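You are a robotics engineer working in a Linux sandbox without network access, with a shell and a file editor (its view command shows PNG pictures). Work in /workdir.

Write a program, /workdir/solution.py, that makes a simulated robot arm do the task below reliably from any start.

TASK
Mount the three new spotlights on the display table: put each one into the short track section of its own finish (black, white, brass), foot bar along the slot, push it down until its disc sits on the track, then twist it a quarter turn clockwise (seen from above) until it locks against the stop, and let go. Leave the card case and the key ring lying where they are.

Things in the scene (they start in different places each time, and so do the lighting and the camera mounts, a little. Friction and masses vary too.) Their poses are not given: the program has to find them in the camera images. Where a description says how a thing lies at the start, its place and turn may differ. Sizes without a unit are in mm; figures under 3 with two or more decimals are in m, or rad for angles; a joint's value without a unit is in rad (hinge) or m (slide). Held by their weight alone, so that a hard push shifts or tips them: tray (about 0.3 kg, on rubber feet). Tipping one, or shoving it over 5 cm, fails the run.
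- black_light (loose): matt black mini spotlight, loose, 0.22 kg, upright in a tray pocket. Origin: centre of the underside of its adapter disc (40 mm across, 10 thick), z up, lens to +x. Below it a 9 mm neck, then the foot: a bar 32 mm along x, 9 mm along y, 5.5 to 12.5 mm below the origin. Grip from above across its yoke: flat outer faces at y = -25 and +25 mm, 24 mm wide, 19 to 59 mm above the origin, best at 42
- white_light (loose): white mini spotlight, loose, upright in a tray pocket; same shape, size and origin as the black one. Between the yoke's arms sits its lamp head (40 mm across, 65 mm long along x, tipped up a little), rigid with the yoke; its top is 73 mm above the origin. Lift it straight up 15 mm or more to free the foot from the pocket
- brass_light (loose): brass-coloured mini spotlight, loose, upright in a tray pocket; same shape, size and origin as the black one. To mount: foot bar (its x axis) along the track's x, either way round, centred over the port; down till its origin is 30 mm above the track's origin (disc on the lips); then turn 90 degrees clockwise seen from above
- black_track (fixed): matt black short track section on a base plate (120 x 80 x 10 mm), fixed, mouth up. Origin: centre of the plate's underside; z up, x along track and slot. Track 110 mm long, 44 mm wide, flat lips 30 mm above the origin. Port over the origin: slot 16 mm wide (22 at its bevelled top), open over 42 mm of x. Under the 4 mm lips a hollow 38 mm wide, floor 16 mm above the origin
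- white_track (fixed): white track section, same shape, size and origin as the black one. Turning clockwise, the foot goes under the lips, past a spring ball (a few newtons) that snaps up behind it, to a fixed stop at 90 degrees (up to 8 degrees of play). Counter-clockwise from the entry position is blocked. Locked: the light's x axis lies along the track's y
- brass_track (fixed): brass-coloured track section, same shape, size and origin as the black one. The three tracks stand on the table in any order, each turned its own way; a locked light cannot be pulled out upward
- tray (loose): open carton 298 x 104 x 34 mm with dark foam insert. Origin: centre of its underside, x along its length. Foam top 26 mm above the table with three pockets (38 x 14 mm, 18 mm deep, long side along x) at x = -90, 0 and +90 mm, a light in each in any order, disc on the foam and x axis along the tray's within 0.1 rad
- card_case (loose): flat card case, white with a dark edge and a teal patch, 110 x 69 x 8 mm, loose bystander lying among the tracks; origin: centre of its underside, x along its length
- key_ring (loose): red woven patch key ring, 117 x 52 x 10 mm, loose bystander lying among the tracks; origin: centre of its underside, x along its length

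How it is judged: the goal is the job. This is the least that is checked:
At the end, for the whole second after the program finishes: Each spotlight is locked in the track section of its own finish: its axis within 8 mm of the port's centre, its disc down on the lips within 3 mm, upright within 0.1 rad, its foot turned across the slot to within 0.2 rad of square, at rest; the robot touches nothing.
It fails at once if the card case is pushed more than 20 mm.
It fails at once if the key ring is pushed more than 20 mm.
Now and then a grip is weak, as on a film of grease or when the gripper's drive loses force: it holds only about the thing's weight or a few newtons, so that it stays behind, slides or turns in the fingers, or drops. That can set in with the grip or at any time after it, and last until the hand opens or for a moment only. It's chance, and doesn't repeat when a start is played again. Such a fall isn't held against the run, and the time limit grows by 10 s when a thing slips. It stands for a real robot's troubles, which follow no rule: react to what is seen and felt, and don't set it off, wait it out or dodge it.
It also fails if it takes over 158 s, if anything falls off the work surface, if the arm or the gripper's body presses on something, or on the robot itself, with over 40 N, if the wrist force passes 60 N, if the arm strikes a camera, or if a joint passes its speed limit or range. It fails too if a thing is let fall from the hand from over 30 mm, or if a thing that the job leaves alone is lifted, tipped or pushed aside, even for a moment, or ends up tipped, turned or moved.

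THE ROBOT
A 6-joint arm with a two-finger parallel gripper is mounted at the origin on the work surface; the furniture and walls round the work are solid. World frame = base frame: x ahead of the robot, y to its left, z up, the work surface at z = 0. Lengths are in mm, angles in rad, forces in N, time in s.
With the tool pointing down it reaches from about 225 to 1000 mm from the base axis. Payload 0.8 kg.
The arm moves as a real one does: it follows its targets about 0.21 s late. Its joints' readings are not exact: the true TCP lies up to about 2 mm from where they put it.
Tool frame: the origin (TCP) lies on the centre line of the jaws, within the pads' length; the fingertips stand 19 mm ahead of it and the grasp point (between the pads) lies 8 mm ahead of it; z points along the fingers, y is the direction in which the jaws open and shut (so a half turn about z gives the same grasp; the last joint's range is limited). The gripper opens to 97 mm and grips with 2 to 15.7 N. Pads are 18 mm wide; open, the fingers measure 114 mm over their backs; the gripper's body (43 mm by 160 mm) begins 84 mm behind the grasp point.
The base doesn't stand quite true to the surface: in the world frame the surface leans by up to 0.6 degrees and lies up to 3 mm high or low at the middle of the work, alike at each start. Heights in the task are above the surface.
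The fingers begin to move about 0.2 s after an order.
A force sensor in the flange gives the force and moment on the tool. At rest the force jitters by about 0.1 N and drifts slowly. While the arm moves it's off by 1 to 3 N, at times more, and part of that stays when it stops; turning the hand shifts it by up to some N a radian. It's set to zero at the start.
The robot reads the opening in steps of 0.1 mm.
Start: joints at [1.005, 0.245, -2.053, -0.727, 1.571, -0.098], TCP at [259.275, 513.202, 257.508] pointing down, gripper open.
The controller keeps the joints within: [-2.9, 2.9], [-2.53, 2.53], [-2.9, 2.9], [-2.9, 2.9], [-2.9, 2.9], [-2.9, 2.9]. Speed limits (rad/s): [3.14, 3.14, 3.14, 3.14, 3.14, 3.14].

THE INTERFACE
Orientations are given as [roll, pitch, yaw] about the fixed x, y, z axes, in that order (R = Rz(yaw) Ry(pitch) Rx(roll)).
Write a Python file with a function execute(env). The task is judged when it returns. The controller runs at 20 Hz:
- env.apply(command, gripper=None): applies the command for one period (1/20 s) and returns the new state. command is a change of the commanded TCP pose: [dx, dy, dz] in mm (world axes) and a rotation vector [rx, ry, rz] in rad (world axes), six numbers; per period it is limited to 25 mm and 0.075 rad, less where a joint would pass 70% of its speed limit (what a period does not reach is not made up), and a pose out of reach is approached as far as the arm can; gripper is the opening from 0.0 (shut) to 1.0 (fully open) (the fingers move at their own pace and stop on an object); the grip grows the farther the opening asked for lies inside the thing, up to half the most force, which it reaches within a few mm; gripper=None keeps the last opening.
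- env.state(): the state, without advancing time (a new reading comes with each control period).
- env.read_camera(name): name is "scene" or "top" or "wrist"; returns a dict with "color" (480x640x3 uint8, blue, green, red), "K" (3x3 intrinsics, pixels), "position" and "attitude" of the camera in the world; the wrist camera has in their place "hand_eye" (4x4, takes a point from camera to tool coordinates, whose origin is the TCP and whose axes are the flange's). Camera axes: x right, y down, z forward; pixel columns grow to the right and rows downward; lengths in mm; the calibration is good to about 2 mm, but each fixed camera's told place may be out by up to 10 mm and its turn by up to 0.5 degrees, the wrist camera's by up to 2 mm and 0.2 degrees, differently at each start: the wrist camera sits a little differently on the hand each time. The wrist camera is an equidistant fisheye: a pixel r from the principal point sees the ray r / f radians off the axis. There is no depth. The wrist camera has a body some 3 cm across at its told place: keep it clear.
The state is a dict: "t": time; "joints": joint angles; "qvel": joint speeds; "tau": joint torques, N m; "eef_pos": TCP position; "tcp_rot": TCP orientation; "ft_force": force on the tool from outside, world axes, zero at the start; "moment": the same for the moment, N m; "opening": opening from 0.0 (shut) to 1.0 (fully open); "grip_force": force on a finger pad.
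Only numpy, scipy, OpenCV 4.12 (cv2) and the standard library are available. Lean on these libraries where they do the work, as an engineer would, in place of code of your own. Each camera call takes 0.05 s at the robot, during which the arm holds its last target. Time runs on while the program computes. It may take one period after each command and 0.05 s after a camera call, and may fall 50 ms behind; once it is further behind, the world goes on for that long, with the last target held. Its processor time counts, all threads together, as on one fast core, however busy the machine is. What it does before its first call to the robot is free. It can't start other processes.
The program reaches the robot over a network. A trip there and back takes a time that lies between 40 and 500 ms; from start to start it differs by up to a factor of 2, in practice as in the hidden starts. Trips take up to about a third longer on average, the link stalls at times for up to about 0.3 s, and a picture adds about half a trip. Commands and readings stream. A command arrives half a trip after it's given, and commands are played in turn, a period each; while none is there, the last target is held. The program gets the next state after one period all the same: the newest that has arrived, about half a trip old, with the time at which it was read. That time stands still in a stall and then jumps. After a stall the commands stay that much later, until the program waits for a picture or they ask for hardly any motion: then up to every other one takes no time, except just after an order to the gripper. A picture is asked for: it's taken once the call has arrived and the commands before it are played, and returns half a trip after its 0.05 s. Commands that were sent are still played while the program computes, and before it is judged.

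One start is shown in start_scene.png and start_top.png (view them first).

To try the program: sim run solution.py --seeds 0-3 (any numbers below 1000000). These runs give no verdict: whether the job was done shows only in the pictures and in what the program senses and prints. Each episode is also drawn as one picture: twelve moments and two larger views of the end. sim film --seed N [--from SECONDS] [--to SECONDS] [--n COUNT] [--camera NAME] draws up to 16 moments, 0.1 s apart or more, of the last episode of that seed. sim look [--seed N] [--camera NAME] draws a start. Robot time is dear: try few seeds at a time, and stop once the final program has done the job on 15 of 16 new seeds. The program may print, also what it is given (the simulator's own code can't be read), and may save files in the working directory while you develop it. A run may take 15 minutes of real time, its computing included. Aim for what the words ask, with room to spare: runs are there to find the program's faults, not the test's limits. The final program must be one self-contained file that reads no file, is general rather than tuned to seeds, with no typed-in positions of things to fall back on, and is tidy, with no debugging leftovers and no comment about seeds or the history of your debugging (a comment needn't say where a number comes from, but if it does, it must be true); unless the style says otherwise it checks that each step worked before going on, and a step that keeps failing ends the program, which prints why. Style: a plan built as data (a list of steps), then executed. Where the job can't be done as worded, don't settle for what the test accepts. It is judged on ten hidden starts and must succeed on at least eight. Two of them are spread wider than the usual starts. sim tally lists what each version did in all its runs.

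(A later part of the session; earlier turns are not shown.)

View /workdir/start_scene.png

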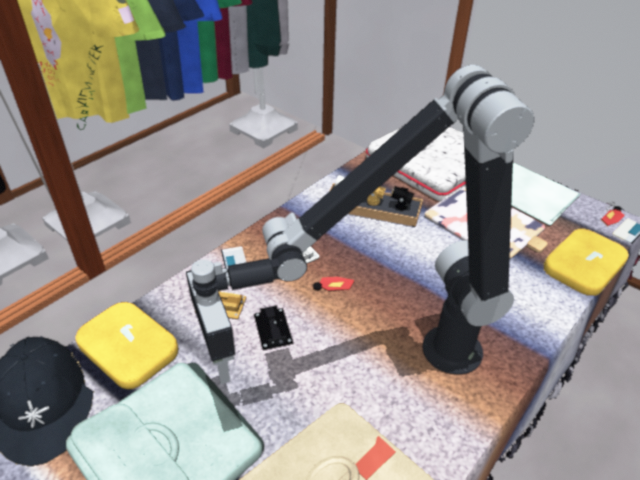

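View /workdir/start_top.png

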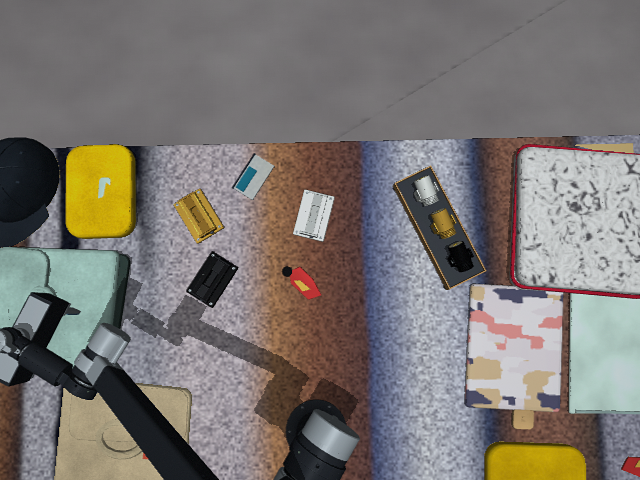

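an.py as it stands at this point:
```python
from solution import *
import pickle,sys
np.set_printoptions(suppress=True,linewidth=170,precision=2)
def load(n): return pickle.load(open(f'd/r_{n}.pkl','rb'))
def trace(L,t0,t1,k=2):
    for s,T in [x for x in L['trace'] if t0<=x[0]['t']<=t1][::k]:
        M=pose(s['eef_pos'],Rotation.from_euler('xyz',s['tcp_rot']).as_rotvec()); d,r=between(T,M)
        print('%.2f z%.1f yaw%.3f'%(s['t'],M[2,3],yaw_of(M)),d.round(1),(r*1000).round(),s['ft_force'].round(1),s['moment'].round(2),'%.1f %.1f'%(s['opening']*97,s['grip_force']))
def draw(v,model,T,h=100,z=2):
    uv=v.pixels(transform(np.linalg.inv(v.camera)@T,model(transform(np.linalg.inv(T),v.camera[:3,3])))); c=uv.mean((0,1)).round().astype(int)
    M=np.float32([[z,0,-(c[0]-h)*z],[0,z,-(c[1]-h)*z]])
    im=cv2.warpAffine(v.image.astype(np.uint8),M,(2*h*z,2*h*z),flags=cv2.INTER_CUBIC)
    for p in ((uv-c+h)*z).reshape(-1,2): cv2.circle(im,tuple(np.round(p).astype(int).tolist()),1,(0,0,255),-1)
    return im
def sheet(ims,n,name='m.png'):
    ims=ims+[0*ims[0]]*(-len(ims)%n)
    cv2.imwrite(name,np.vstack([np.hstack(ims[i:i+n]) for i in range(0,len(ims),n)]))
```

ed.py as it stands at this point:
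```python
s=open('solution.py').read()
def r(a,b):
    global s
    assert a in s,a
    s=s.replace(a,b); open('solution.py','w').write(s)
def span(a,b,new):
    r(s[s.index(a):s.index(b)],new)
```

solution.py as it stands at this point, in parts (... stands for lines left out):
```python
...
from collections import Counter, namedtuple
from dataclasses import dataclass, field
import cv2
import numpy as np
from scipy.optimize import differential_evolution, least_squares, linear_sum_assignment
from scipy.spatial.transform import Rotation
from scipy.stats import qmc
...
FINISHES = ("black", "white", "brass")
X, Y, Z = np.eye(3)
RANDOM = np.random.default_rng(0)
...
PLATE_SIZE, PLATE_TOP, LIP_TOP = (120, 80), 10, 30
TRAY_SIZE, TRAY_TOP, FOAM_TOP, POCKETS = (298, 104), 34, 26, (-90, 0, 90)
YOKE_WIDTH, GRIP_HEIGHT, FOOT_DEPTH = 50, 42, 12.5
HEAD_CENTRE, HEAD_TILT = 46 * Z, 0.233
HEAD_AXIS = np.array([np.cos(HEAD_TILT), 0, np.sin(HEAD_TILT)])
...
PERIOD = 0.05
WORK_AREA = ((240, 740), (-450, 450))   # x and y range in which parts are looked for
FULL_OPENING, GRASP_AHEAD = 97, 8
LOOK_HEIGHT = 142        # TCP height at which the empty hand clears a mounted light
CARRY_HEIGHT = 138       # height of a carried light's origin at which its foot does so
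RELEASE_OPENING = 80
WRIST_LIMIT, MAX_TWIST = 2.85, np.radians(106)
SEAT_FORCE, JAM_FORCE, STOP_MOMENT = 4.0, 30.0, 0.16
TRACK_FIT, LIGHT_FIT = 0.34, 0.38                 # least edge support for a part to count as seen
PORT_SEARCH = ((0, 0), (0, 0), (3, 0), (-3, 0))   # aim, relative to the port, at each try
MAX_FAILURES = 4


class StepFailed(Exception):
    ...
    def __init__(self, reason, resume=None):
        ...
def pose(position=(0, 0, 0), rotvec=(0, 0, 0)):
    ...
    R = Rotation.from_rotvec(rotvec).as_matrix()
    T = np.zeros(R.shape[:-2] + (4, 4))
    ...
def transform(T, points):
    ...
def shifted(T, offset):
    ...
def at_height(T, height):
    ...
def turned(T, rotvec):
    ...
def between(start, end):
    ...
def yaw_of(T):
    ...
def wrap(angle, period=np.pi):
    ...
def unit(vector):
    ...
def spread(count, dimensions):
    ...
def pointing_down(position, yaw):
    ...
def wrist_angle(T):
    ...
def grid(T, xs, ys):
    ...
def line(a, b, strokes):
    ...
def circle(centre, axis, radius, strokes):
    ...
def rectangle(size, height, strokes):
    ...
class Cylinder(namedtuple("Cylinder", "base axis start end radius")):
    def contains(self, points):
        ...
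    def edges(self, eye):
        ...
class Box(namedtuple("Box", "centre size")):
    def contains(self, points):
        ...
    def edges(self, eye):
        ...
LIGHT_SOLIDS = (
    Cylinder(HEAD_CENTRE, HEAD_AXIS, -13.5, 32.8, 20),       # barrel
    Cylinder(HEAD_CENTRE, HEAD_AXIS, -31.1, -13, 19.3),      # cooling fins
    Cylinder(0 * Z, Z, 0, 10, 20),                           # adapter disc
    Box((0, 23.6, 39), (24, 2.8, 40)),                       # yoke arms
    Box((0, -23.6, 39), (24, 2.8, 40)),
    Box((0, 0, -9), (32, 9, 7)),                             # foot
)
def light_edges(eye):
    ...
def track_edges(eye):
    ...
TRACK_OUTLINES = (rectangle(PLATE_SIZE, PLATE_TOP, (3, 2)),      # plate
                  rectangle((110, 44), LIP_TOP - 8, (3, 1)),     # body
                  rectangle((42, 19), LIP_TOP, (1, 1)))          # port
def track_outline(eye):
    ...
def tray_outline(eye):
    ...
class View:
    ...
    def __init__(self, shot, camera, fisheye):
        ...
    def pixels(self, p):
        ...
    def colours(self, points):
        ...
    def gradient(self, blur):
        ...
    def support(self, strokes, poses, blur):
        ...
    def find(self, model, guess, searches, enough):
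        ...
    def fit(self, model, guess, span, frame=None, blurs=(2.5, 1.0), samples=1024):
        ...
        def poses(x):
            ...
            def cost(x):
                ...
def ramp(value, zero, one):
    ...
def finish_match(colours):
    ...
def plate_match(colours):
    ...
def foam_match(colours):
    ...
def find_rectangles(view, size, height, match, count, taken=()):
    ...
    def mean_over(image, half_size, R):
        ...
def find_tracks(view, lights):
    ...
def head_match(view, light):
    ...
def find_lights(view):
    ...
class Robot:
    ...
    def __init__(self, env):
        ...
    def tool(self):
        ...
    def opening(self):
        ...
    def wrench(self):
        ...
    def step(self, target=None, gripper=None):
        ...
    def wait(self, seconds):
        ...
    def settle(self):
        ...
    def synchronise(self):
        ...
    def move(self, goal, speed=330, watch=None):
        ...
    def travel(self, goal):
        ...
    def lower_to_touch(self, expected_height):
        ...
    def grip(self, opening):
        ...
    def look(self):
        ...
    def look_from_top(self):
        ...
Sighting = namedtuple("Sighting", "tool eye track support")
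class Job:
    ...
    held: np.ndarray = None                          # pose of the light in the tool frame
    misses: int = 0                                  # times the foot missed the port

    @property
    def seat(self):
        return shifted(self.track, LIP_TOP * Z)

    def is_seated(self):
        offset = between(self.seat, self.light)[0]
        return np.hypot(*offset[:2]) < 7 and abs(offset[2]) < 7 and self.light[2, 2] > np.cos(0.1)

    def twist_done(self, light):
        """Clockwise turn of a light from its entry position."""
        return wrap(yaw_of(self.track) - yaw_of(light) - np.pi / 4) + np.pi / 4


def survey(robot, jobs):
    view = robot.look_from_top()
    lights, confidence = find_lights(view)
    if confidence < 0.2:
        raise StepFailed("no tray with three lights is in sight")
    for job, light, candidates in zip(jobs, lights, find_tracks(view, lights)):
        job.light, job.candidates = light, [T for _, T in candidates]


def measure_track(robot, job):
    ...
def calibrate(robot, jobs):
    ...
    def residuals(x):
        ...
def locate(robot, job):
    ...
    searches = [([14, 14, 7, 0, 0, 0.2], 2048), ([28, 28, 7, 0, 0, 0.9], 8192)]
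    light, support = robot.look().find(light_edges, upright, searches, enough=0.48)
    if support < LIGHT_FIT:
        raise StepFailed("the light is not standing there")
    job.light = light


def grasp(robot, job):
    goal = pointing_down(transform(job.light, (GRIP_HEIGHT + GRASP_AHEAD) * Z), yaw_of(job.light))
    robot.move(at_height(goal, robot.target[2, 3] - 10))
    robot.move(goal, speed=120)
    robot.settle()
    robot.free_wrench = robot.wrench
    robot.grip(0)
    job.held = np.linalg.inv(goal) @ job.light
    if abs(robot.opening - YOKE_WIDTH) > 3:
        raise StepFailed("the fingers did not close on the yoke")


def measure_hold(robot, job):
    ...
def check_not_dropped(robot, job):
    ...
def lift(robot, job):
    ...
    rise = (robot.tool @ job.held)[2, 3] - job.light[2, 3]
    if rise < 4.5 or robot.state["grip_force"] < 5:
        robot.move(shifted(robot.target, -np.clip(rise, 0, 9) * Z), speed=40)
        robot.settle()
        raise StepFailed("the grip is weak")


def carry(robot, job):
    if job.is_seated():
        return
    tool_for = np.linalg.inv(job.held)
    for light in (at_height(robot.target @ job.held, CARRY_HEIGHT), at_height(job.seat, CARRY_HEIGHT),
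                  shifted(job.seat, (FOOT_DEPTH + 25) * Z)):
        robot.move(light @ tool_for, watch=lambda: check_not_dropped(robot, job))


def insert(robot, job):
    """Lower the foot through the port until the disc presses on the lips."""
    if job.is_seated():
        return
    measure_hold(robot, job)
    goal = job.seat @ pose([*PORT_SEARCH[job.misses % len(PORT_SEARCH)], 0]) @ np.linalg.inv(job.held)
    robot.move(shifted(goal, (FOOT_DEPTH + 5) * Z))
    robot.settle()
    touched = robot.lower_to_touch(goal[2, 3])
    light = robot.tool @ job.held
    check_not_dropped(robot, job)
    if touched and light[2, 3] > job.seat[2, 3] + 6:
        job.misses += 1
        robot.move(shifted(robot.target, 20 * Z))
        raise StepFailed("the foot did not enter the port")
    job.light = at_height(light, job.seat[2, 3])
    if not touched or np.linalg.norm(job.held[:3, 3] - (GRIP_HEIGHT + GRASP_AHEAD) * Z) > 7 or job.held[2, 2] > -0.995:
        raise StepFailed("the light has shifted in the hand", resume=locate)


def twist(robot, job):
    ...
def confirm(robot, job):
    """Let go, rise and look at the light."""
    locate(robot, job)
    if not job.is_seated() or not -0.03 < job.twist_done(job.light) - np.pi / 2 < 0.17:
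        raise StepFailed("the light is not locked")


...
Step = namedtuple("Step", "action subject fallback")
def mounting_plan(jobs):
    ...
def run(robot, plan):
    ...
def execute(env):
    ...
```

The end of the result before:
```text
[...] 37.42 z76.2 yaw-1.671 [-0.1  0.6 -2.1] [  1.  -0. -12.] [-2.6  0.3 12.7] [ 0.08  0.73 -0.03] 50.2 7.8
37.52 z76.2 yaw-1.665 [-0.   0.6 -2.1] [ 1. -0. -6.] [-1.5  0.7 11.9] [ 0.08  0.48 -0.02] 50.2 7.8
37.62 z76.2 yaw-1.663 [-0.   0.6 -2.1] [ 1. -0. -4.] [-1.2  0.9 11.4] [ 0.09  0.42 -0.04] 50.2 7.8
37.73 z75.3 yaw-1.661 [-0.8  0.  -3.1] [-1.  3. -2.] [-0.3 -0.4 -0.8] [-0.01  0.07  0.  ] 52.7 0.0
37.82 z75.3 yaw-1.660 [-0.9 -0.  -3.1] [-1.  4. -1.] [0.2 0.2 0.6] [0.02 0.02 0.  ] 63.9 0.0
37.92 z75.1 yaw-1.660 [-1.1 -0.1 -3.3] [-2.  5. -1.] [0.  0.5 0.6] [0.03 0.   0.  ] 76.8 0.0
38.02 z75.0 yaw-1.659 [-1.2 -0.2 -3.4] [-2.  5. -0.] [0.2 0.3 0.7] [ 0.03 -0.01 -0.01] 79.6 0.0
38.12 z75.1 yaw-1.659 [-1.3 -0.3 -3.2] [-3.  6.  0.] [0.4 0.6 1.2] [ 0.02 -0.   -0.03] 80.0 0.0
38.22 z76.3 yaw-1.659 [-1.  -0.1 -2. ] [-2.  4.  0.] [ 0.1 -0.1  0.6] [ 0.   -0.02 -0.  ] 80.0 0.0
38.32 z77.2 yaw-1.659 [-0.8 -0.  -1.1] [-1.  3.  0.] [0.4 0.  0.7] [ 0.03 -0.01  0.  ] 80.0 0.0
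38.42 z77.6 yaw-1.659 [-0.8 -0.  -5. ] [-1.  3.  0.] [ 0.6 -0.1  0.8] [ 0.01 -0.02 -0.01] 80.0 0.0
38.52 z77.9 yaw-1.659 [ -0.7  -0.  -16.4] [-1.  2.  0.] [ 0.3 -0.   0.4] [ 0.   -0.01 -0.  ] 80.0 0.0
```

```bash
cd /workdir; python3 -c "
from an import *
trace(load(290039),76.5,80.3,2)
for n in (275206,282573,290039):
  j=np.array([s['joints'] for s,_ in load(n)['trace']]); print(j.min(0),j.max(0))
"
```

View /workdir/pics/film_27_45.png

```text
76.54 z77.6 yaw-1.720 [0.  0.  0.1] [-1. -1. -0.] [-4.2 -2.   0.1] [ 0.02 -0.05 -0.17] 79.5 0.0
76.62 z77.5 yaw-1.720 [0.  0.  0.1] [-1. -1. -0.] [-4.4 -1.9  0.1] [ 0.03 -0.06 -0.16] 70.8 0.0
76.74 z77.5 yaw-1.720 [-0. -0.  0.] [-1. -1. -0.] [-4.4 -2.1  0. ] [ 0.02 -0.04 -0.16] 54.2 0.0
76.83 z77.5 yaw-1.720 [-0. -0.  0.] [-1. -1. -0.] [-4.  -2.3  0.2] [-0.   -0.12 -0.14] 50.2 7.8
76.94 z77.5 yaw-1.720 [-0. -0.  0.] [-1. -1. -0.] [-3.9 -2.2 -0.2] [-0.03 -0.14 -0.14] 50.2 7.8
77.04 z77.5 yaw-1.720 [-0. -0.  0.] [-1. -1. -0.] [-3.8 -2.1 -0.2] [-0.03 -0.13 -0.15] 50.2 7.8
77.14 z77.5 yaw-1.720 [-0.  -0.   0.1] [-1. -1. 70.] [-3.9 -2.2 -0.3] [-0.02 -0.14 -0.14] 50.2 7.8
77.24 z77.5 yaw-1.720 [-0.  -0.   0.3] [ -1.  -1. 140.] [-3.6 -2.3 -0.3] [-0.   -0.13 -0.15] 50.2 7.8
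77.34 z77.5 yaw-1.736 [-0.  -0.   0.4] [ -1.  -1. 193.] [-3.5 -1.5  0.2] [ 0.02 -0.18 -0.12] 50.2 7.8
77.35 z77.5 yaw-1.739 [-0.  -0.   0.5] [ -1.  -1. 233.] [-4.  -1.3  0.4] [ 0.02 -0.17 -0.11] 50.2 7.8
77.35 z77.5 yaw-1.739 [-0.  -0.   0.6] [ -1.  -1. 248.] [-4.  -1.3  0.4] [ 0.02 -0.17 -0.11] 50.2 7.8
77.64 z77.4 yaw-1.884 [-0.2  0.2  0.6] [ -0.  -1. 119.] [-7.5 -0.4  1.7] [ 0.34  0.46 -0.16] 50.2 7.9
77.72 z77.4 yaw-1.911 [-0.2  0.3  0.7] [  0.  -0. 106.] [-7.  -0.4  1.7] [ 0.41  0.54 -0.15] 50.2 7.9
77.84 z77.3 yaw-1.946 [-0.4  0.3  0.7] [ 0. -0. 86.] [-7.7 -0.1  4.5] [ 0.38  0.63 -0.14] 50.2 7.9
77.94 z77.3 yaw-1.969 [-0.4  0.5  0.6] [ 1. -0. 78.] [-9.5 -0.3  7.3] [ 0.31  0.97 -0.15] 50.2 7.9
78.03 z77.3 yaw-1.985 [-0.4  0.6  0.6] [ 0. -0. 77.] [-9.1 -1.2  7.2] [ 0.26  0.95 -0.19] 50.2 7.9
78.12 z77.2 yaw-2.000 [-0.5  0.7  0.6] [ 1. -1. 77.] [-9.6 -0.4  7.5] [ 0.29  1.   -0.16] 50.2 7.9
78.24 z77.2 yaw-2.018 [-0.5  0.7  0.5] [ 1. -0. 74.] [-10.2  -0.4   7.4] [ 0.32  1.06 -0.15] 50.2 7.9
78.34 z77.2 yaw-2.033 [-0.5  0.8  0.5] [ 1. -0. 74.] [-10.5  -0.3   8.3] [ 0.33  1.08 -0.15] 50.2 7.9
78.44 z77.1 yaw-2.048 [-0.6  0.9  0.4] [ 1. -0. 74.] [-10.4  -0.7   8. ] [ 0.37  1.15 -0.13] 50.2 7.9
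78.53 z77.1 yaw-2.062 [-0.6  0.9  0.4] [ 1. -0. 75.] [-10.7  -0.7   7.8] [ 0.4   1.23 -0.12] 50.2 7.9
78.63 z77.1 yaw-2.076 [-0.7  1.1  0.4] [ 1. -0. 76.] [-11.7  -0.5   8.4] [ 0.4   1.41 -0.09] 50.2 7.9
78.74 z77.0 yaw-2.092 [-0.9  1.1  0.3] [ 1.  0. 75.] [-11.7  -0.8   9.8] [ 0.4   1.4  -0.06] 50.2 7.9
78.84 z77.0 yaw-2.107 [-1.   1.   0.2] [ 1.  0. 75.] [-13.3  -0.3  11.6] [ 0.4   1.64 -0.05] 50.2 7.9
78.93 z77.0 yaw-2.121 [-1.1  1.1  0. ] [ 2.  1. 76.] [-14.6  -1.   14.1] [ 0.34  1.93 -0.02] 50.2 7.9
79.04 z77.0 yaw-2.137 [-1.2  1.2 -0.2] [ 2.  1. 75.] [-15.6  -0.2  16.2] [0.36 2.1  0.01] 50.2 7.9
79.14 z76.9 yaw-2.152 [-1.3  1.2 -0.5] [ 2.  1. 75.] [-15.9  -1.2  17.5] [0.34 2.27 0.01] 50.2 7.9
79.24 z76.7 yaw-2.167 [-1.4  1.1 -1. ] [ 1.  1. 75.] [-7.4  0.1  1.8] [ 0.26  0.39 -0.13] 50.4 7.8
79.34 z76.4 yaw-2.183 [-1.5  0.9 -1.3] [ 0.  2. 74.] [-6.9 -0.2  1.2] [ 0.27  0.41 -0.07] 50.5 7.9
79.43 z76.3 yaw-2.197 [-1.5  0.8 -1.2] [-0.  2. 75.] [-7.4  0.1  0.9] [ 0.29  0.45 -0.05] 50.6 7.9
79.54 z76.3 yaw-2.214 [-1.4  0.7 -1.1] [-1.  2. 73.] [-7.3  0.2  0.4] [ 0.34  0.45 -0.06] 50.9 7.9
79.63 z76.2 yaw-2.228 [-1.6  0.6 -1.2] [-2.  2. 74.] [-7.3  0.6  1. ] [ 0.36  0.39 -0.03] 51.1 7.9
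79.74 z76.1 yaw-2.244 [-1.7  0.4 -1.2] [-2.  3. 73.] [-6.8  0.7  0.2] [ 0.34  0.31 -0.06] 51.5 7.9
79.84 z76.0 yaw-2.260 [-1.8  0.3 -1.2] [-3.  3. 73.] [-6.   0.4 -0.2] [ 0.33  0.27 -0.04] 51.6 7.9
79.94 z76.0 yaw-2.275 [-1.7  0.3 -1.2] [ -3.   3. -15.] [-6.   0.4  0. ] [ 0.36  0.17 -0.05] 51.9 7.9
80.04 z76.0 yaw-2.290 [-1.7  0.3 -1.2] [ -3.   3. -30.] [-5.6  1.  -0.3] [ 0.36  0.11 -0.03] 52.1 7.9
80.14 z76.0 yaw-2.305 [-1.7  0.3 -1.2] [ -3.   3. -45.] [-4.5  0.7  0.6] [ 0.33  0.07 -0.  ] 52.4 7.9
80.24 z76.0 yaw-2.305 [-1.7  0.3 -1.2] [ -3.   3. -45.] [-5.7  0.4  0.1] [ 0.38  0.11 -0.1 ] 52.4 7.8
[-0.74  0.16 -2.45 -1.37  1.56 -2.11] [ 1.    0.68 -1.9  -0.73  1.57  2.55]
[-0.8   0.06 -2.56 -1.46  1.56 -2.12] [ 1.    0.75 -1.75 -0.73  1.59  1.76]
[-0.75  0.16 -2.44 -1.35  1.57 -2.08] [ 1.    0.67 -1.93 -0.73  1.58  2.65]
```

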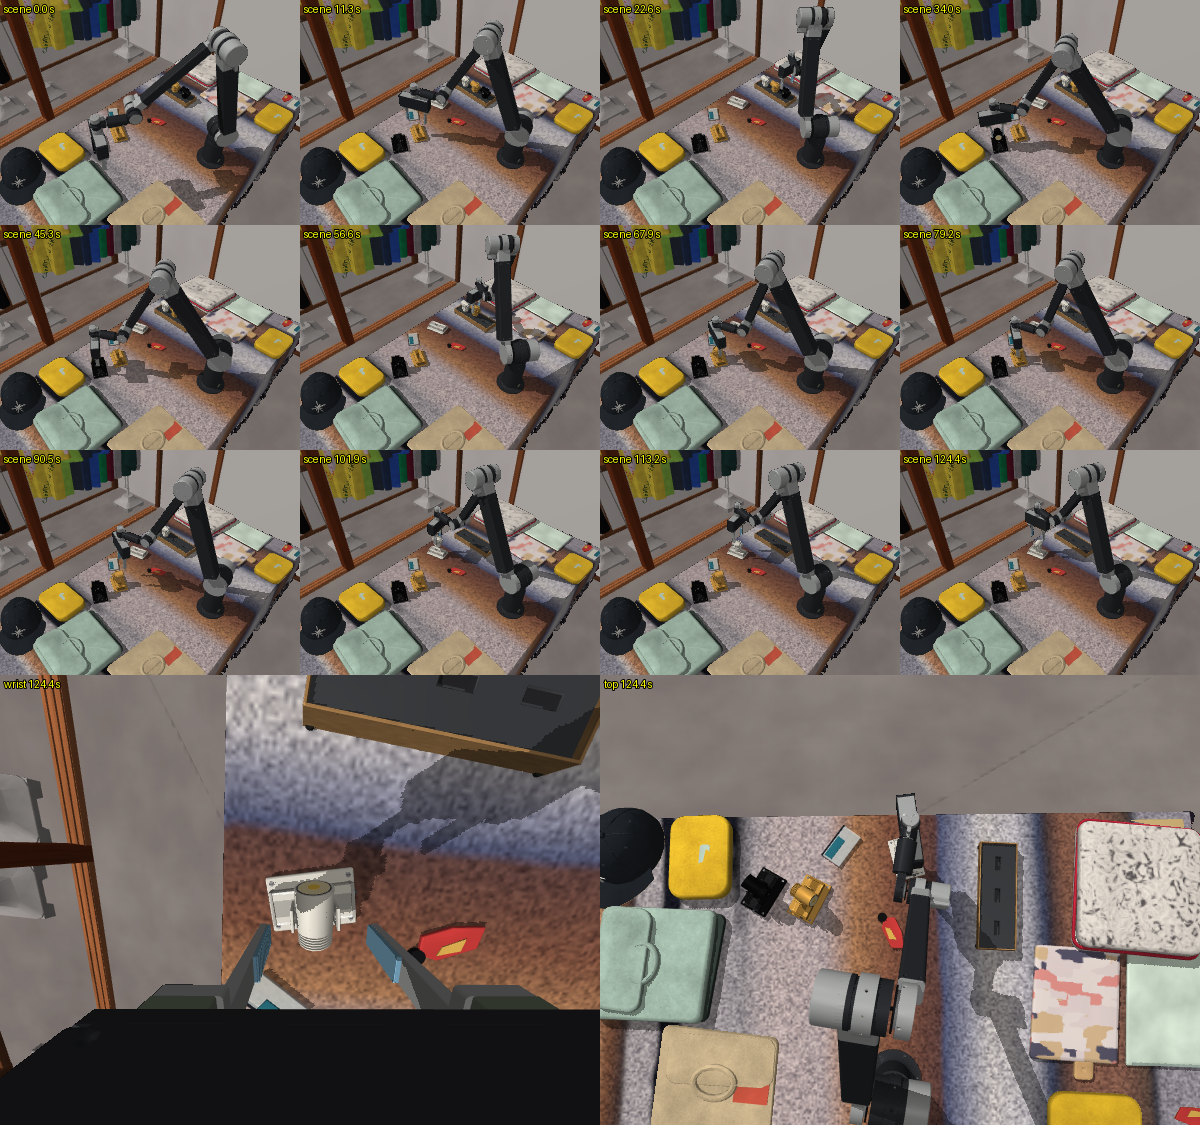

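```bash
cd /workdir; python3 - <<'E'
from ed import *
span("    def is_seated","    def twist_done",'''    @property
    def off_centre(self):
        return np.hypot(*between(self.seat, self.light)[0][:2])

    def is_seated(self):
        return self.off_centre < 12 and abs(self.light[2, 3] - self.seat[2, 3]) < 7

''')
r('''on the lips."""
    if job.is_seated():
        return
''','''on the lips."""
    if job.is_seated():                              # gripped afresh in the port: only centre it
        robot.move(shifted(robot.target, between(job.light, job.seat)[0] * (X + Y)), speed=15)
        return
''')
r('''    if not job.is_seated() or not -0.03 < job.twist_done(job.light) - np.pi / 2 < 0.17:
        raise StepFailed("the light is not locked")
''','''    degrees = np.degrees(job.twist_done(job.light))
    seen = f"turned {degrees:.0f} degrees, {job.off_centre:.1f} mm from the port's centre"
    if not (job.is_seated() and job.off_centre < 5 and 88 < degrees < 100):
        raise StepFailed(f"the light is not locked: {seen}")
    print(f"{robot.state['t']:.1f} s, the {job.finish} light is locked: {seen}")
''')
r('''    robot.move(goal, speed=120)
    robot.settle()
''','''    robot.free_wrench = robot.wrench
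    robot.move(goal, speed=120, watch=lambda: check_unobstructed(robot))
    robot.settle()
''')
r('''def grasp(robot, job):
''','''def check_unobstructed(robot):
    if robot.wrench[2] - robot.free_wrench[2] > BUMP_FORCE:
        robot.step(shifted(robot.target, 20 * Z))
        raise StepFailed("the fingers came down on something")


def grasp(robot, job):
    """Close the fingers across the yoke."""
''')
r("SEAT_FORCE, JAM_FORCE, STOP_MOMENT = 4.0, 30.0, 0.16","SEAT_FORCE, BUMP_FORCE, JAM_FORCE, STOP_MOMENT = 4.0, 12.0, 30.0, 0.16")
r('''def survey(robot, jobs):
''','''def survey(robot, jobs):
    """Find the lights and the tracks roughly, while the arm is still out of the way."""
''')
r('''def carry(robot, job):
''','''def carry(robot, job):
    """Take the light over the others to just above its port."""
''')
E
sed -n 1,50p solution.py; sed -n '/-- the steps/,$p' solution.py; sim run solution.py --seeds 300-307 | grep -v "printed:"
```

```text
"""Mount three spotlights in the track sections of their own finish.

The top camera gives rough places; the wrist camera refines them by fitting edge models
of the parts. Seating and twisting are guarded by the force sensor. Poses are 4x4
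matrices; units are mm, rad, N and s.
"""
from collections import Counter, namedtuple
from dataclasses import dataclass, field

import cv2
import numpy as np
from scipy.optimize import differential_evolution, least_squares, linear_sum_assignment
from scipy.spatial.transform import Rotation
from scipy.stats import qmc

cv2.setNumThreads(1)

FINISHES = ("black", "white", "brass")
X, Y, Z = np.eye(3)
RANDOM = np.random.default_rng(0)

# The parts
PLATE_SIZE, PLATE_TOP, LIP_TOP = (120, 80), 10, 30
TRAY_SIZE, TRAY_TOP, FOAM_TOP, POCKETS = (298, 104), 34, 26, (-90, 0, 90)
YOKE_WIDTH, GRIP_HEIGHT, FOOT_DEPTH = 50, 42, 12.5
HEAD_CENTRE, HEAD_TILT = 46 * Z, 0.233
HEAD_AXIS = np.array([np.cos(HEAD_TILT), 0, np.sin(HEAD_TILT)])

# The robot
PERIOD = 0.05
WORK_AREA = ((240, 740), (-450, 450))   # x and y range in which parts are looked for
FULL_OPENING, GRASP_AHEAD = 97, 8
LOOK_HEIGHT = 142        # TCP height at which the empty hand clears a mounted light
CARRY_HEIGHT = 138       # height of a carried light's origin at which its foot does so
RELEASE_OPENING = 80
WRIST_LIMIT, MAX_TWIST = 2.85, np.radians(106)
SEAT_FORCE, BUMP_FORCE, JAM_FORCE, STOP_MOMENT = 4.0, 12.0, 30.0, 0.16
TRACK_FIT, LIGHT_FIT = 0.34, 0.38                 # least edge support for a part to count as seen
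PORT_SEARCH = ((0, 0), (0, 0), (3, 0), (-3, 0))   # aim, relative to the port, at each try
MAX_FAILURES = 4


class StepFailed(Exception):
    """A step's check failed; resume names the step to go on from, if not the usual one."""

    def __init__(self, reason, resume=None):
        super().__init__(reason)
        self.resume = resume


# ---------------------------------------------------------------- the steps

Sighting = namedtuple("Sighting", "tool eye track support")


@dataclass(eq=False)
class Job:
    """What is known about one light and its track."""
    finish: str
    candidates: list = field(default_factory=list)   # track poses suggested by the top camera
    sightings: list = field(default_factory=list)    # the track as seen in each wrist picture
    track: np.ndarray = None
    light: np.ndarray = None                         # where the light last stood
    held: np.ndarray = None                          # pose of the light in the tool frame
    misses: int = 0                                  # times the foot missed the port

    @property
    def seat(self):
        return shifted(self.track, LIP_TOP * Z)

    @property
    def off_centre(self):
        return np.hypot(*between(self.seat, self.light)[0][:2])

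    def is_seated(self):
        return self.off_centre < 12 and abs(self.light[2, 3] - self.seat[2, 3]) < 7

    def twist_done(self, light):
        """Clockwise turn of a light from its entry position."""
        return wrap(yaw_of(self.track) - yaw_of(light) - np.pi / 4) + np.pi / 4


def survey(robot, jobs):
    """Find the lights and the tracks roughly, while the arm is still out of the way."""
    view = robot.look_from_top()
    lights, confidence = find_lights(view)
    if confidence < 0.2:
        raise StepFailed("no tray with three lights is in sight")
    for job, light, candidates in zip(jobs, lights, find_tracks(view, lights)):
        job.light, job.candidates = light, [T for _, T in candidates]


def measure_track(robot, job):
    """Fit the track in two wrist pictures, with the hand turned to either side."""
    track, job.sightings = job.candidates[0], []
    for side in sorted((-0.7, 0.7), key=lambda s: abs(yaw_of(track) + s - yaw_of(robot.target))):
        robot.travel(pointing_down(at_height(track, LOOK_HEIGHT)[:3, 3], yaw_of(track) + side) @ pose([-24, 8, 0]))
        view = robot.look()
        searches = [([8, 8, 6, 0, 0, 0.04], 512), ([28, 28, 8, 0, 0, 0.08], 4096), ([65, 65, 6, 0, 0, 0.2], 16384)]
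        track, support = view.find(track_edges, track, searches if job.sightings else searches[1:], enough=0.43)
        if support < TRACK_FIT:
            job.candidates.append(job.candidates.pop(0))
            raise StepFailed("the wrist camera sees no track there")
        job.sightings.append(Sighting(robot.tool, view.camera[:3, 3], track, support))
    if np.hypot(*between(job.sightings[0].track, track)[0][:2]) > 8:
        job.candidates.insert(0, at_height(track, 0))
        raise StepFailed("the two pictures disagree")


def calibrate(robot, jobs):
    """Solve for the track positions and for the error in the wrist camera's place, which turns with the hand.

    A sighting fixes the direction to a track well and its distance less so; the table is nearly level.
    """
    def residuals(x):
        correction, places, errors = np.r_[x[:2], 0], x[2:].reshape(-1, 3), []
        for job, place, other in zip(jobs, places, np.roll(places, 1, axis=0)):
            for seen in job.sightings:
                miss = seen.track[:3, 3] + seen.tool[:3, :3] @ correction - place
                ray = unit(seen.track[:3, 3] - seen.eye)
                errors += [*np.cross(miss, ray) / 0.3, miss @ ray / np.interp(seen.support, (0.4, 0.7), (5, 1))]
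            errors.append((place[2] - other[2]) / (1 + 0.008 * np.linalg.norm(place - other)))
        return errors

    solution = least_squares(residuals, np.concatenate([[0, 0]] + [job.sightings[0].track[:3, 3] for job in jobs]))
    if abs(solution.fun).max() > 7:
        raise StepFailed("the pictures of the tracks disagree")
    robot.camera_shift[:2] = solution.x[:2]
    for job, place in zip(jobs, solution.x[2:].reshape(-1, 3)):
        job.track = pose(place, np.mean([yaw_of(seen.track) for seen in job.sightings]) * Z)
        if wrist_angle(job.track) + MAX_TWIST > WRIST_LIMIT:     # enter the other way round, to leave room for the twist
            job.track = turned(job.track, np.pi * Z)
    robot.top_shift[:2] = np.median([between(job.candidates[0], job.track)[0][:2] for job in jobs], axis=0)
    for job in jobs:
        job.light = shifted(job.light, robot.top_shift)
    robot.synchronise()


def locate(robot, job):
    """Measure the pose of the standing light from above."""
    if robot.opening < RELEASE_OPENING - 5:
        robot.grip(RELEASE_OPENING)
    robot.travel(pointing_down(at_height(job.light, LOOK_HEIGHT)[:3, 3], yaw_of(job.light)))
    upright = pose(job.light[:3, 3], yaw_of(job.light) * Z)
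    searches = [([14, 14, 7, 0, 0, 0.2], 2048), ([28, 28, 7, 0, 0, 0.9], 8192)]
    light, support = robot.look().find(light_edges, upright, searches, enough=0.48)
    if support < LIGHT_FIT:
        raise StepFailed("the light is not standing there")
    job.light = light


def check_unobstructed(robot):
    if robot.wrench[2] - robot.free_wrench[2] > BUMP_FORCE:
        robot.step(shifted(robot.target, 20 * Z))
        raise StepFailed("the fingers came down on something")


def grasp(robot, job):
    """Close the fingers across the yoke."""
    goal = pointing_down(transform(job.light, (GRIP_HEIGHT + GRASP_AHEAD) * Z), yaw_of(job.light))
    robot.move(at_height(goal, robot.target[2, 3] - 10))
    robot.free_wrench = robot.wrench
    robot.move(goal, speed=120, watch=lambda: check_unobstructed(robot))
    robot.settle()
    robot.free_wrench = robot.wrench
    robot.grip(0)
    job.held = np.linalg.inv(goal) @ job.light
    if abs(robot.opening - YOKE_WIDTH) > 3:
        raise StepFailed("the fingers did not close on the yoke")


def measure_hold(robot, job):
    """Update the light's pose in the hand; the pads leave it free to slide and to swivel between them."""
    view, pads = robot.look(), robot.tool @ pose(GRASP_AHEAD * Z)
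    expected = robot.tool @ job.held
    light, support = view.fit(light_edges, expected, [8, 1.5, 26, 0, 0, 0], pads, samples=512)
    swivelled, better = view.fit(light_edges, expected, [10, 1.5, 26, 0, 0.6, 0], pads, samples=2048)
    if better > support + 0.04:
        light, support = swivelled, better
    check_not_dropped(robot, job)
    if support < LIGHT_FIT:
        raise StepFailed("the light cannot be made out in the hand")
    job.held = np.linalg.inv(robot.tool) @ light


def check_not_dropped(robot, job):
    """A light that fell can still stand upright only in its pocket or its port; look in the nearer one."""
    if robot.opening < 25:
        job.light = min(job.light, job.seat, key=lambda T: np.linalg.norm(between(robot.tool, T)[0]))
        raise StepFailed("the light fell from the hand", resume=locate)


def lift(robot, job):
    """Lift the light a little and see that it came along; if not, set it back."""
    if job.is_seated():
        return
    robot.move(shifted(robot.target, 9 * Z), speed=40)
    measure_hold(robot, job)
    rise = (robot.tool @ job.held)[2, 3] - job.light[2, 3]
    if rise < 4.5 or robot.state["grip_force"] < 5:
        robot.move(shifted(robot.target, -np.clip(rise, 0, 9) * Z), speed=40)
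        robot.settle()
        raise StepFailed("the grip is weak")


def carry(robot, job):
    """Take the light over the others to just above its port."""
    if job.is_seated():
        return
    tool_for = np.linalg.inv(job.held)
    for light in (at_height(robot.target @ job.held, CARRY_HEIGHT), at_height(job.seat, CARRY_HEIGHT),
                  shifted(job.seat, (FOOT_DEPTH + 25) * Z)):
        robot.move(light @ tool_for, watch=lambda: check_not_dropped(robot, job))


def insert(robot, job):
    """Lower the foot through the port until the disc presses on the lips."""
    if job.is_seated():                              # gripped afresh in the port: only centre it
        robot.move(shifted(robot.target, between(job.light, job.seat)[0] * (X + Y)), speed=15)
        return
    measure_hold(robot, job)
    goal = job.seat @ pose([*PORT_SEARCH[job.misses % len(PORT_SEARCH)], 0]) @ np.linalg.inv(job.held)
    robot.move(shifted(goal, (FOOT_DEPTH + 5) * Z))
    robot.settle()
    touched = robot.lower_to_touch(goal[2, 3])
    light = robot.tool @ job.held
    check_not_dropped(robot, job)
    if touched and light[2, 3] > job.seat[2, 3] + 6:
        job.misses += 1
        robot.move(shifted(robot.target, 20 * Z))
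        raise StepFailed("the foot did not enter the port")
    job.light = at_height(light, job.seat[2, 3])
    if not touched or np.linalg.norm(job.held[:3, 3] - (GRIP_HEIGHT + GRASP_AHEAD) * Z) > 7 or job.held[2, 2] > -0.995:
        raise StepFailed("the light has shifted in the hand", resume=locate)


def twist(robot, job):
    """Turn the light clockwise, pressing lightly, until the stop is felt."""
    free, height = robot.free_wrench, robot.target[2, 3]
    moments, resistance = [robot.wrench[5]], 0
    while (done := job.twist_done(robot.target @ job.held)) < MAX_TWIST:
        load = robot.wrench - free
        moments.append(robot.wrench[5])
        resistance = moments[-1] - np.median(moments[-30:])
        if resistance > (STOP_MOMENT if done > 1.5 else 3 * STOP_MOMENT) or np.linalg.norm(load[:3]) > JAM_FORCE:
            break
        give = 0.015 * (load[2] - np.clip(load[2], SEAT_FORCE, 2 * SEAT_FORCE))
        target = at_height(robot.target, np.clip(robot.target[2, 3] + give, height - 1, height + 2))
        robot.step(turned(target, -(0.7 if done < 1.48 else 0.15) * PERIOD * Z))
    robot.step(turned(robot.target, between(robot.target, robot.tool)[1] * Z))
    robot.wait(0.3)
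    job.light = at_height(robot.tool @ job.held, job.seat[2, 3])
    if resistance < STOP_MOMENT:
        raise StepFailed("the stop was not felt")


def confirm(robot, job):
    """Let go, rise and look at the light."""
    locate(robot, job)
    degrees = np.degrees(job.twist_done(job.light))
    seen = f"turned {degrees:.0f} degrees, {job.off_centre:.1f} mm from the port's centre"
    if not (job.is_seated() and job.off_centre < 5 and 88 < degrees < 100):
        raise StepFailed(f"the light is not locked: {seen}")
    print(f"{robot.state['t']:.1f} s, the {job.finish} light is locked: {seen}")


# ---------------------------------------------------------------- the plan

Step = namedtuple("Step", "action subject fallback")


def mounting_plan(jobs):
    """Measure the tracks on the way to the tray, then fill the farthest first."""
    tray = np.mean([job.light[:3, 3] for job in jobs], axis=0)
    order = sorted(jobs, key=lambda job: -np.linalg.norm(job.candidates[0][:3, 3] - tray))
    plan = [Step(measure_track, job, measure_track) for job in order] + [Step(calibrate, jobs, calibrate)]
    for job in order:
        plan += [Step(locate, job, locate), Step(grasp, job, locate), Step(lift, job, locate), Step(carry, job, locate),
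                 Step(insert, job, insert), Step(twist, job, locate), Step(confirm, job, locate)]
    return plan


def run(robot, plan):
    """Execute the steps in turn, going on from a step's fallback when it fails; True if all were done."""
    failures, index = Counter(), 0
    while index < len(plan):
        action, subject, fallback = plan[index]
        try:
            action(robot, subject)
            index += 1
        except StepFailed as failure:
            failures[index] += 1
            name = f"{action.__name__} {getattr(subject, 'finish', 'all')}"
            print(f"{robot.state['t']:.1f} s, {name}: {failure}")
            if failures[index] == MAX_FAILURES:
                print(f"Stopped: '{name}' failed {MAX_FAILURES} times.")
                return False
            index = [(step.action, step.subject) for step in plan].index((failure.resume or fallback, subject))
    return True


def execute(env):
    robot, jobs = Robot(env), [Job(finish) for finish in FINISHES]
    if run(robot, [Step(survey, jobs, survey)]) and run(robot, mounting_plan(jobs)):
        print("All three lights are locked in their tracks.")
seed 300: ran (96.25 s, 10.52 s of it while the program computed)
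  peaks (forces smoothed over 0.04 s; joint_speed as a share of its limit): {'wrist_N': 16.06, 'joint_speed': 0.49}
    27.1 s, lift brass: the grip is weak
    50.4 s, the brass light is locked: turned 93 degrees, 1.4 mm from the port's centre
    73.5 s, the black light is locked: turned 95 degrees, 0.9 mm from the port's centre
    94.6 s, the white light is locked: turned 95 degrees, 1.8 mm from the port's centre
    All three lights are locked in their tracks.
seed 301: ran (91.96 s, 10.45 s of it while the program computed)
  peaks (forces smoothed over 0.04 s; joint_speed as a share of its limit): {'wrist_N': 15.19, 'joint_speed': 0.53}
    43.0 s, the white light is locked: turned 96 degrees, 0.8 mm from the port's centre
    67.4 s, the brass light is locked: turned 96 degrees, 0.6 mm from the port's centre
    90.4 s, the black light is locked: turned 95 degrees, 1.1 mm from the port's centre
    All three lights are locked in their tracks.
seed 302: ran (98.07 s, 11.58 s of it while the program computed)
  peaks (forces smoothed over 0.04 s; joint_speed as a share of its limit): {'wrist_N': 18.07, 'joint_speed': 0.46}
    28.7 s, lift white: the grip is weak
    50.9 s, the white light is locked: turned 92 degrees, 1.6 mm from the port's centre
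    74.7 s, the black light is locked: turned 96 degrees, 0.6 mm from the port's centre
    96.5 s, the brass light is locked: turned 96 degrees, 1.9 mm from the port's centre
    All three lights are locked in their tracks.
seed 303: ran (91.2 s, 9.85 s of it while the program computed)
  peaks (forces smoothed over 0.04 s; joint_speed as a share of its limit): {'wrist_N': 17.9, 'joint_speed': 0.51}
    43.5 s, the brass light is locked: turned 95 degrees, 1.7 mm from the port's centre
    67.4 s, the white light is locked: turned 96 degrees, 1.0 mm from the port's centre
    89.6 s, the black light is locked: turned 92 degrees, 1.4 mm from the port's centre
    All three lights are locked in their tracks.
seed 304: ran (95.21 s, 10.97 s of it while the program computed)
  peaks (forces smoothed over 0.04 s; joint_speed as a share of its limit): {'wrist_N': 17.92, 'joint_speed': 0.45}
    44.3 s, the brass light is locked: turned 94 degrees, 1.4 mm from the port's centre
    70.2 s, the black light is locked: turned 95 degrees, 1.4 mm from the port's centre
    92.6 s, the white light is locked: turned 96 degrees, 1.4 mm from the port's centre
    All three lights are locked in their tracks.
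seed 305: ran (89.78 s, 9.92 s of it while the program computed)
  peaks (forces smoothed over 0.04 s; joint_speed as a share of its limit): {'wrist_N': 17.56, 'joint_speed': 0.52}
    42.8 s, the white light is locked: turned 95 degrees, 1.6 mm from the port's centre
    65.7 s, the brass light is locked: turned 95 degrees, 0.7 mm from the port's centre
    88.2 s, the black light is locked: turned 95 degrees, 1.1 mm from the port's centre
    All three lights are locked in their tracks.
seed 306: ran (92.55 s, 9.85 s of it while the program computed)
  peaks (forces smoothed over 0.04 s; joint_speed as a share of its limit): {'wrist_N': 15.4, 'joint_speed': 0.52}
    43.6 s, the black light is locked: turned 96 degrees, 1.5 mm from the port's centre
    68.3 s, the brass light is locked: turned 94 degrees, 1.7 mm from the port's centre
    91.0 s, the white light is locked: turned 96 degrees, 1.3 mm from the port's centre
    All three lights are locked in their tracks.
seed 307: ran (92.76 s, 9.6 s of it while the program computed)
  peaks (forces smoothed over 0.04 s; joint_speed as a share of its limit): {'wrist_N': 16.68, 'joint_speed': 0.5}
    44.3 s, the white light is locked: turned 96 degrees, 1.0 mm from the port's centre
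    68.3 s, the black light is locked: turned 95 degrees, 0.6 mm from the port's centre
    91.1 s, the brass light is locked: turned 96 degrees, 1.0 mm from the port's centre
    All three lights are locked in their tracks.
seed 300 drawn, picture: /workdir/pics/film_35_300.png
seed 301 drawn, picture: /workdir/pics/film_35_301.png
seed 302 drawn, picture: /workdir/pics/film_35_302.png
seed 303 drawn, picture: /workdir/pics/film_35_303.png
seed 304 drawn, picture: /workdir/pics/film_35_304.png
seed 305 drawn, picture: /workdir/pics/film_35_305.png
seed 306 drawn, picture: /workdir/pics/film_35_306.png
seed 307 drawn, picture: /workdir/pics/film_35_307.png
8 run
```

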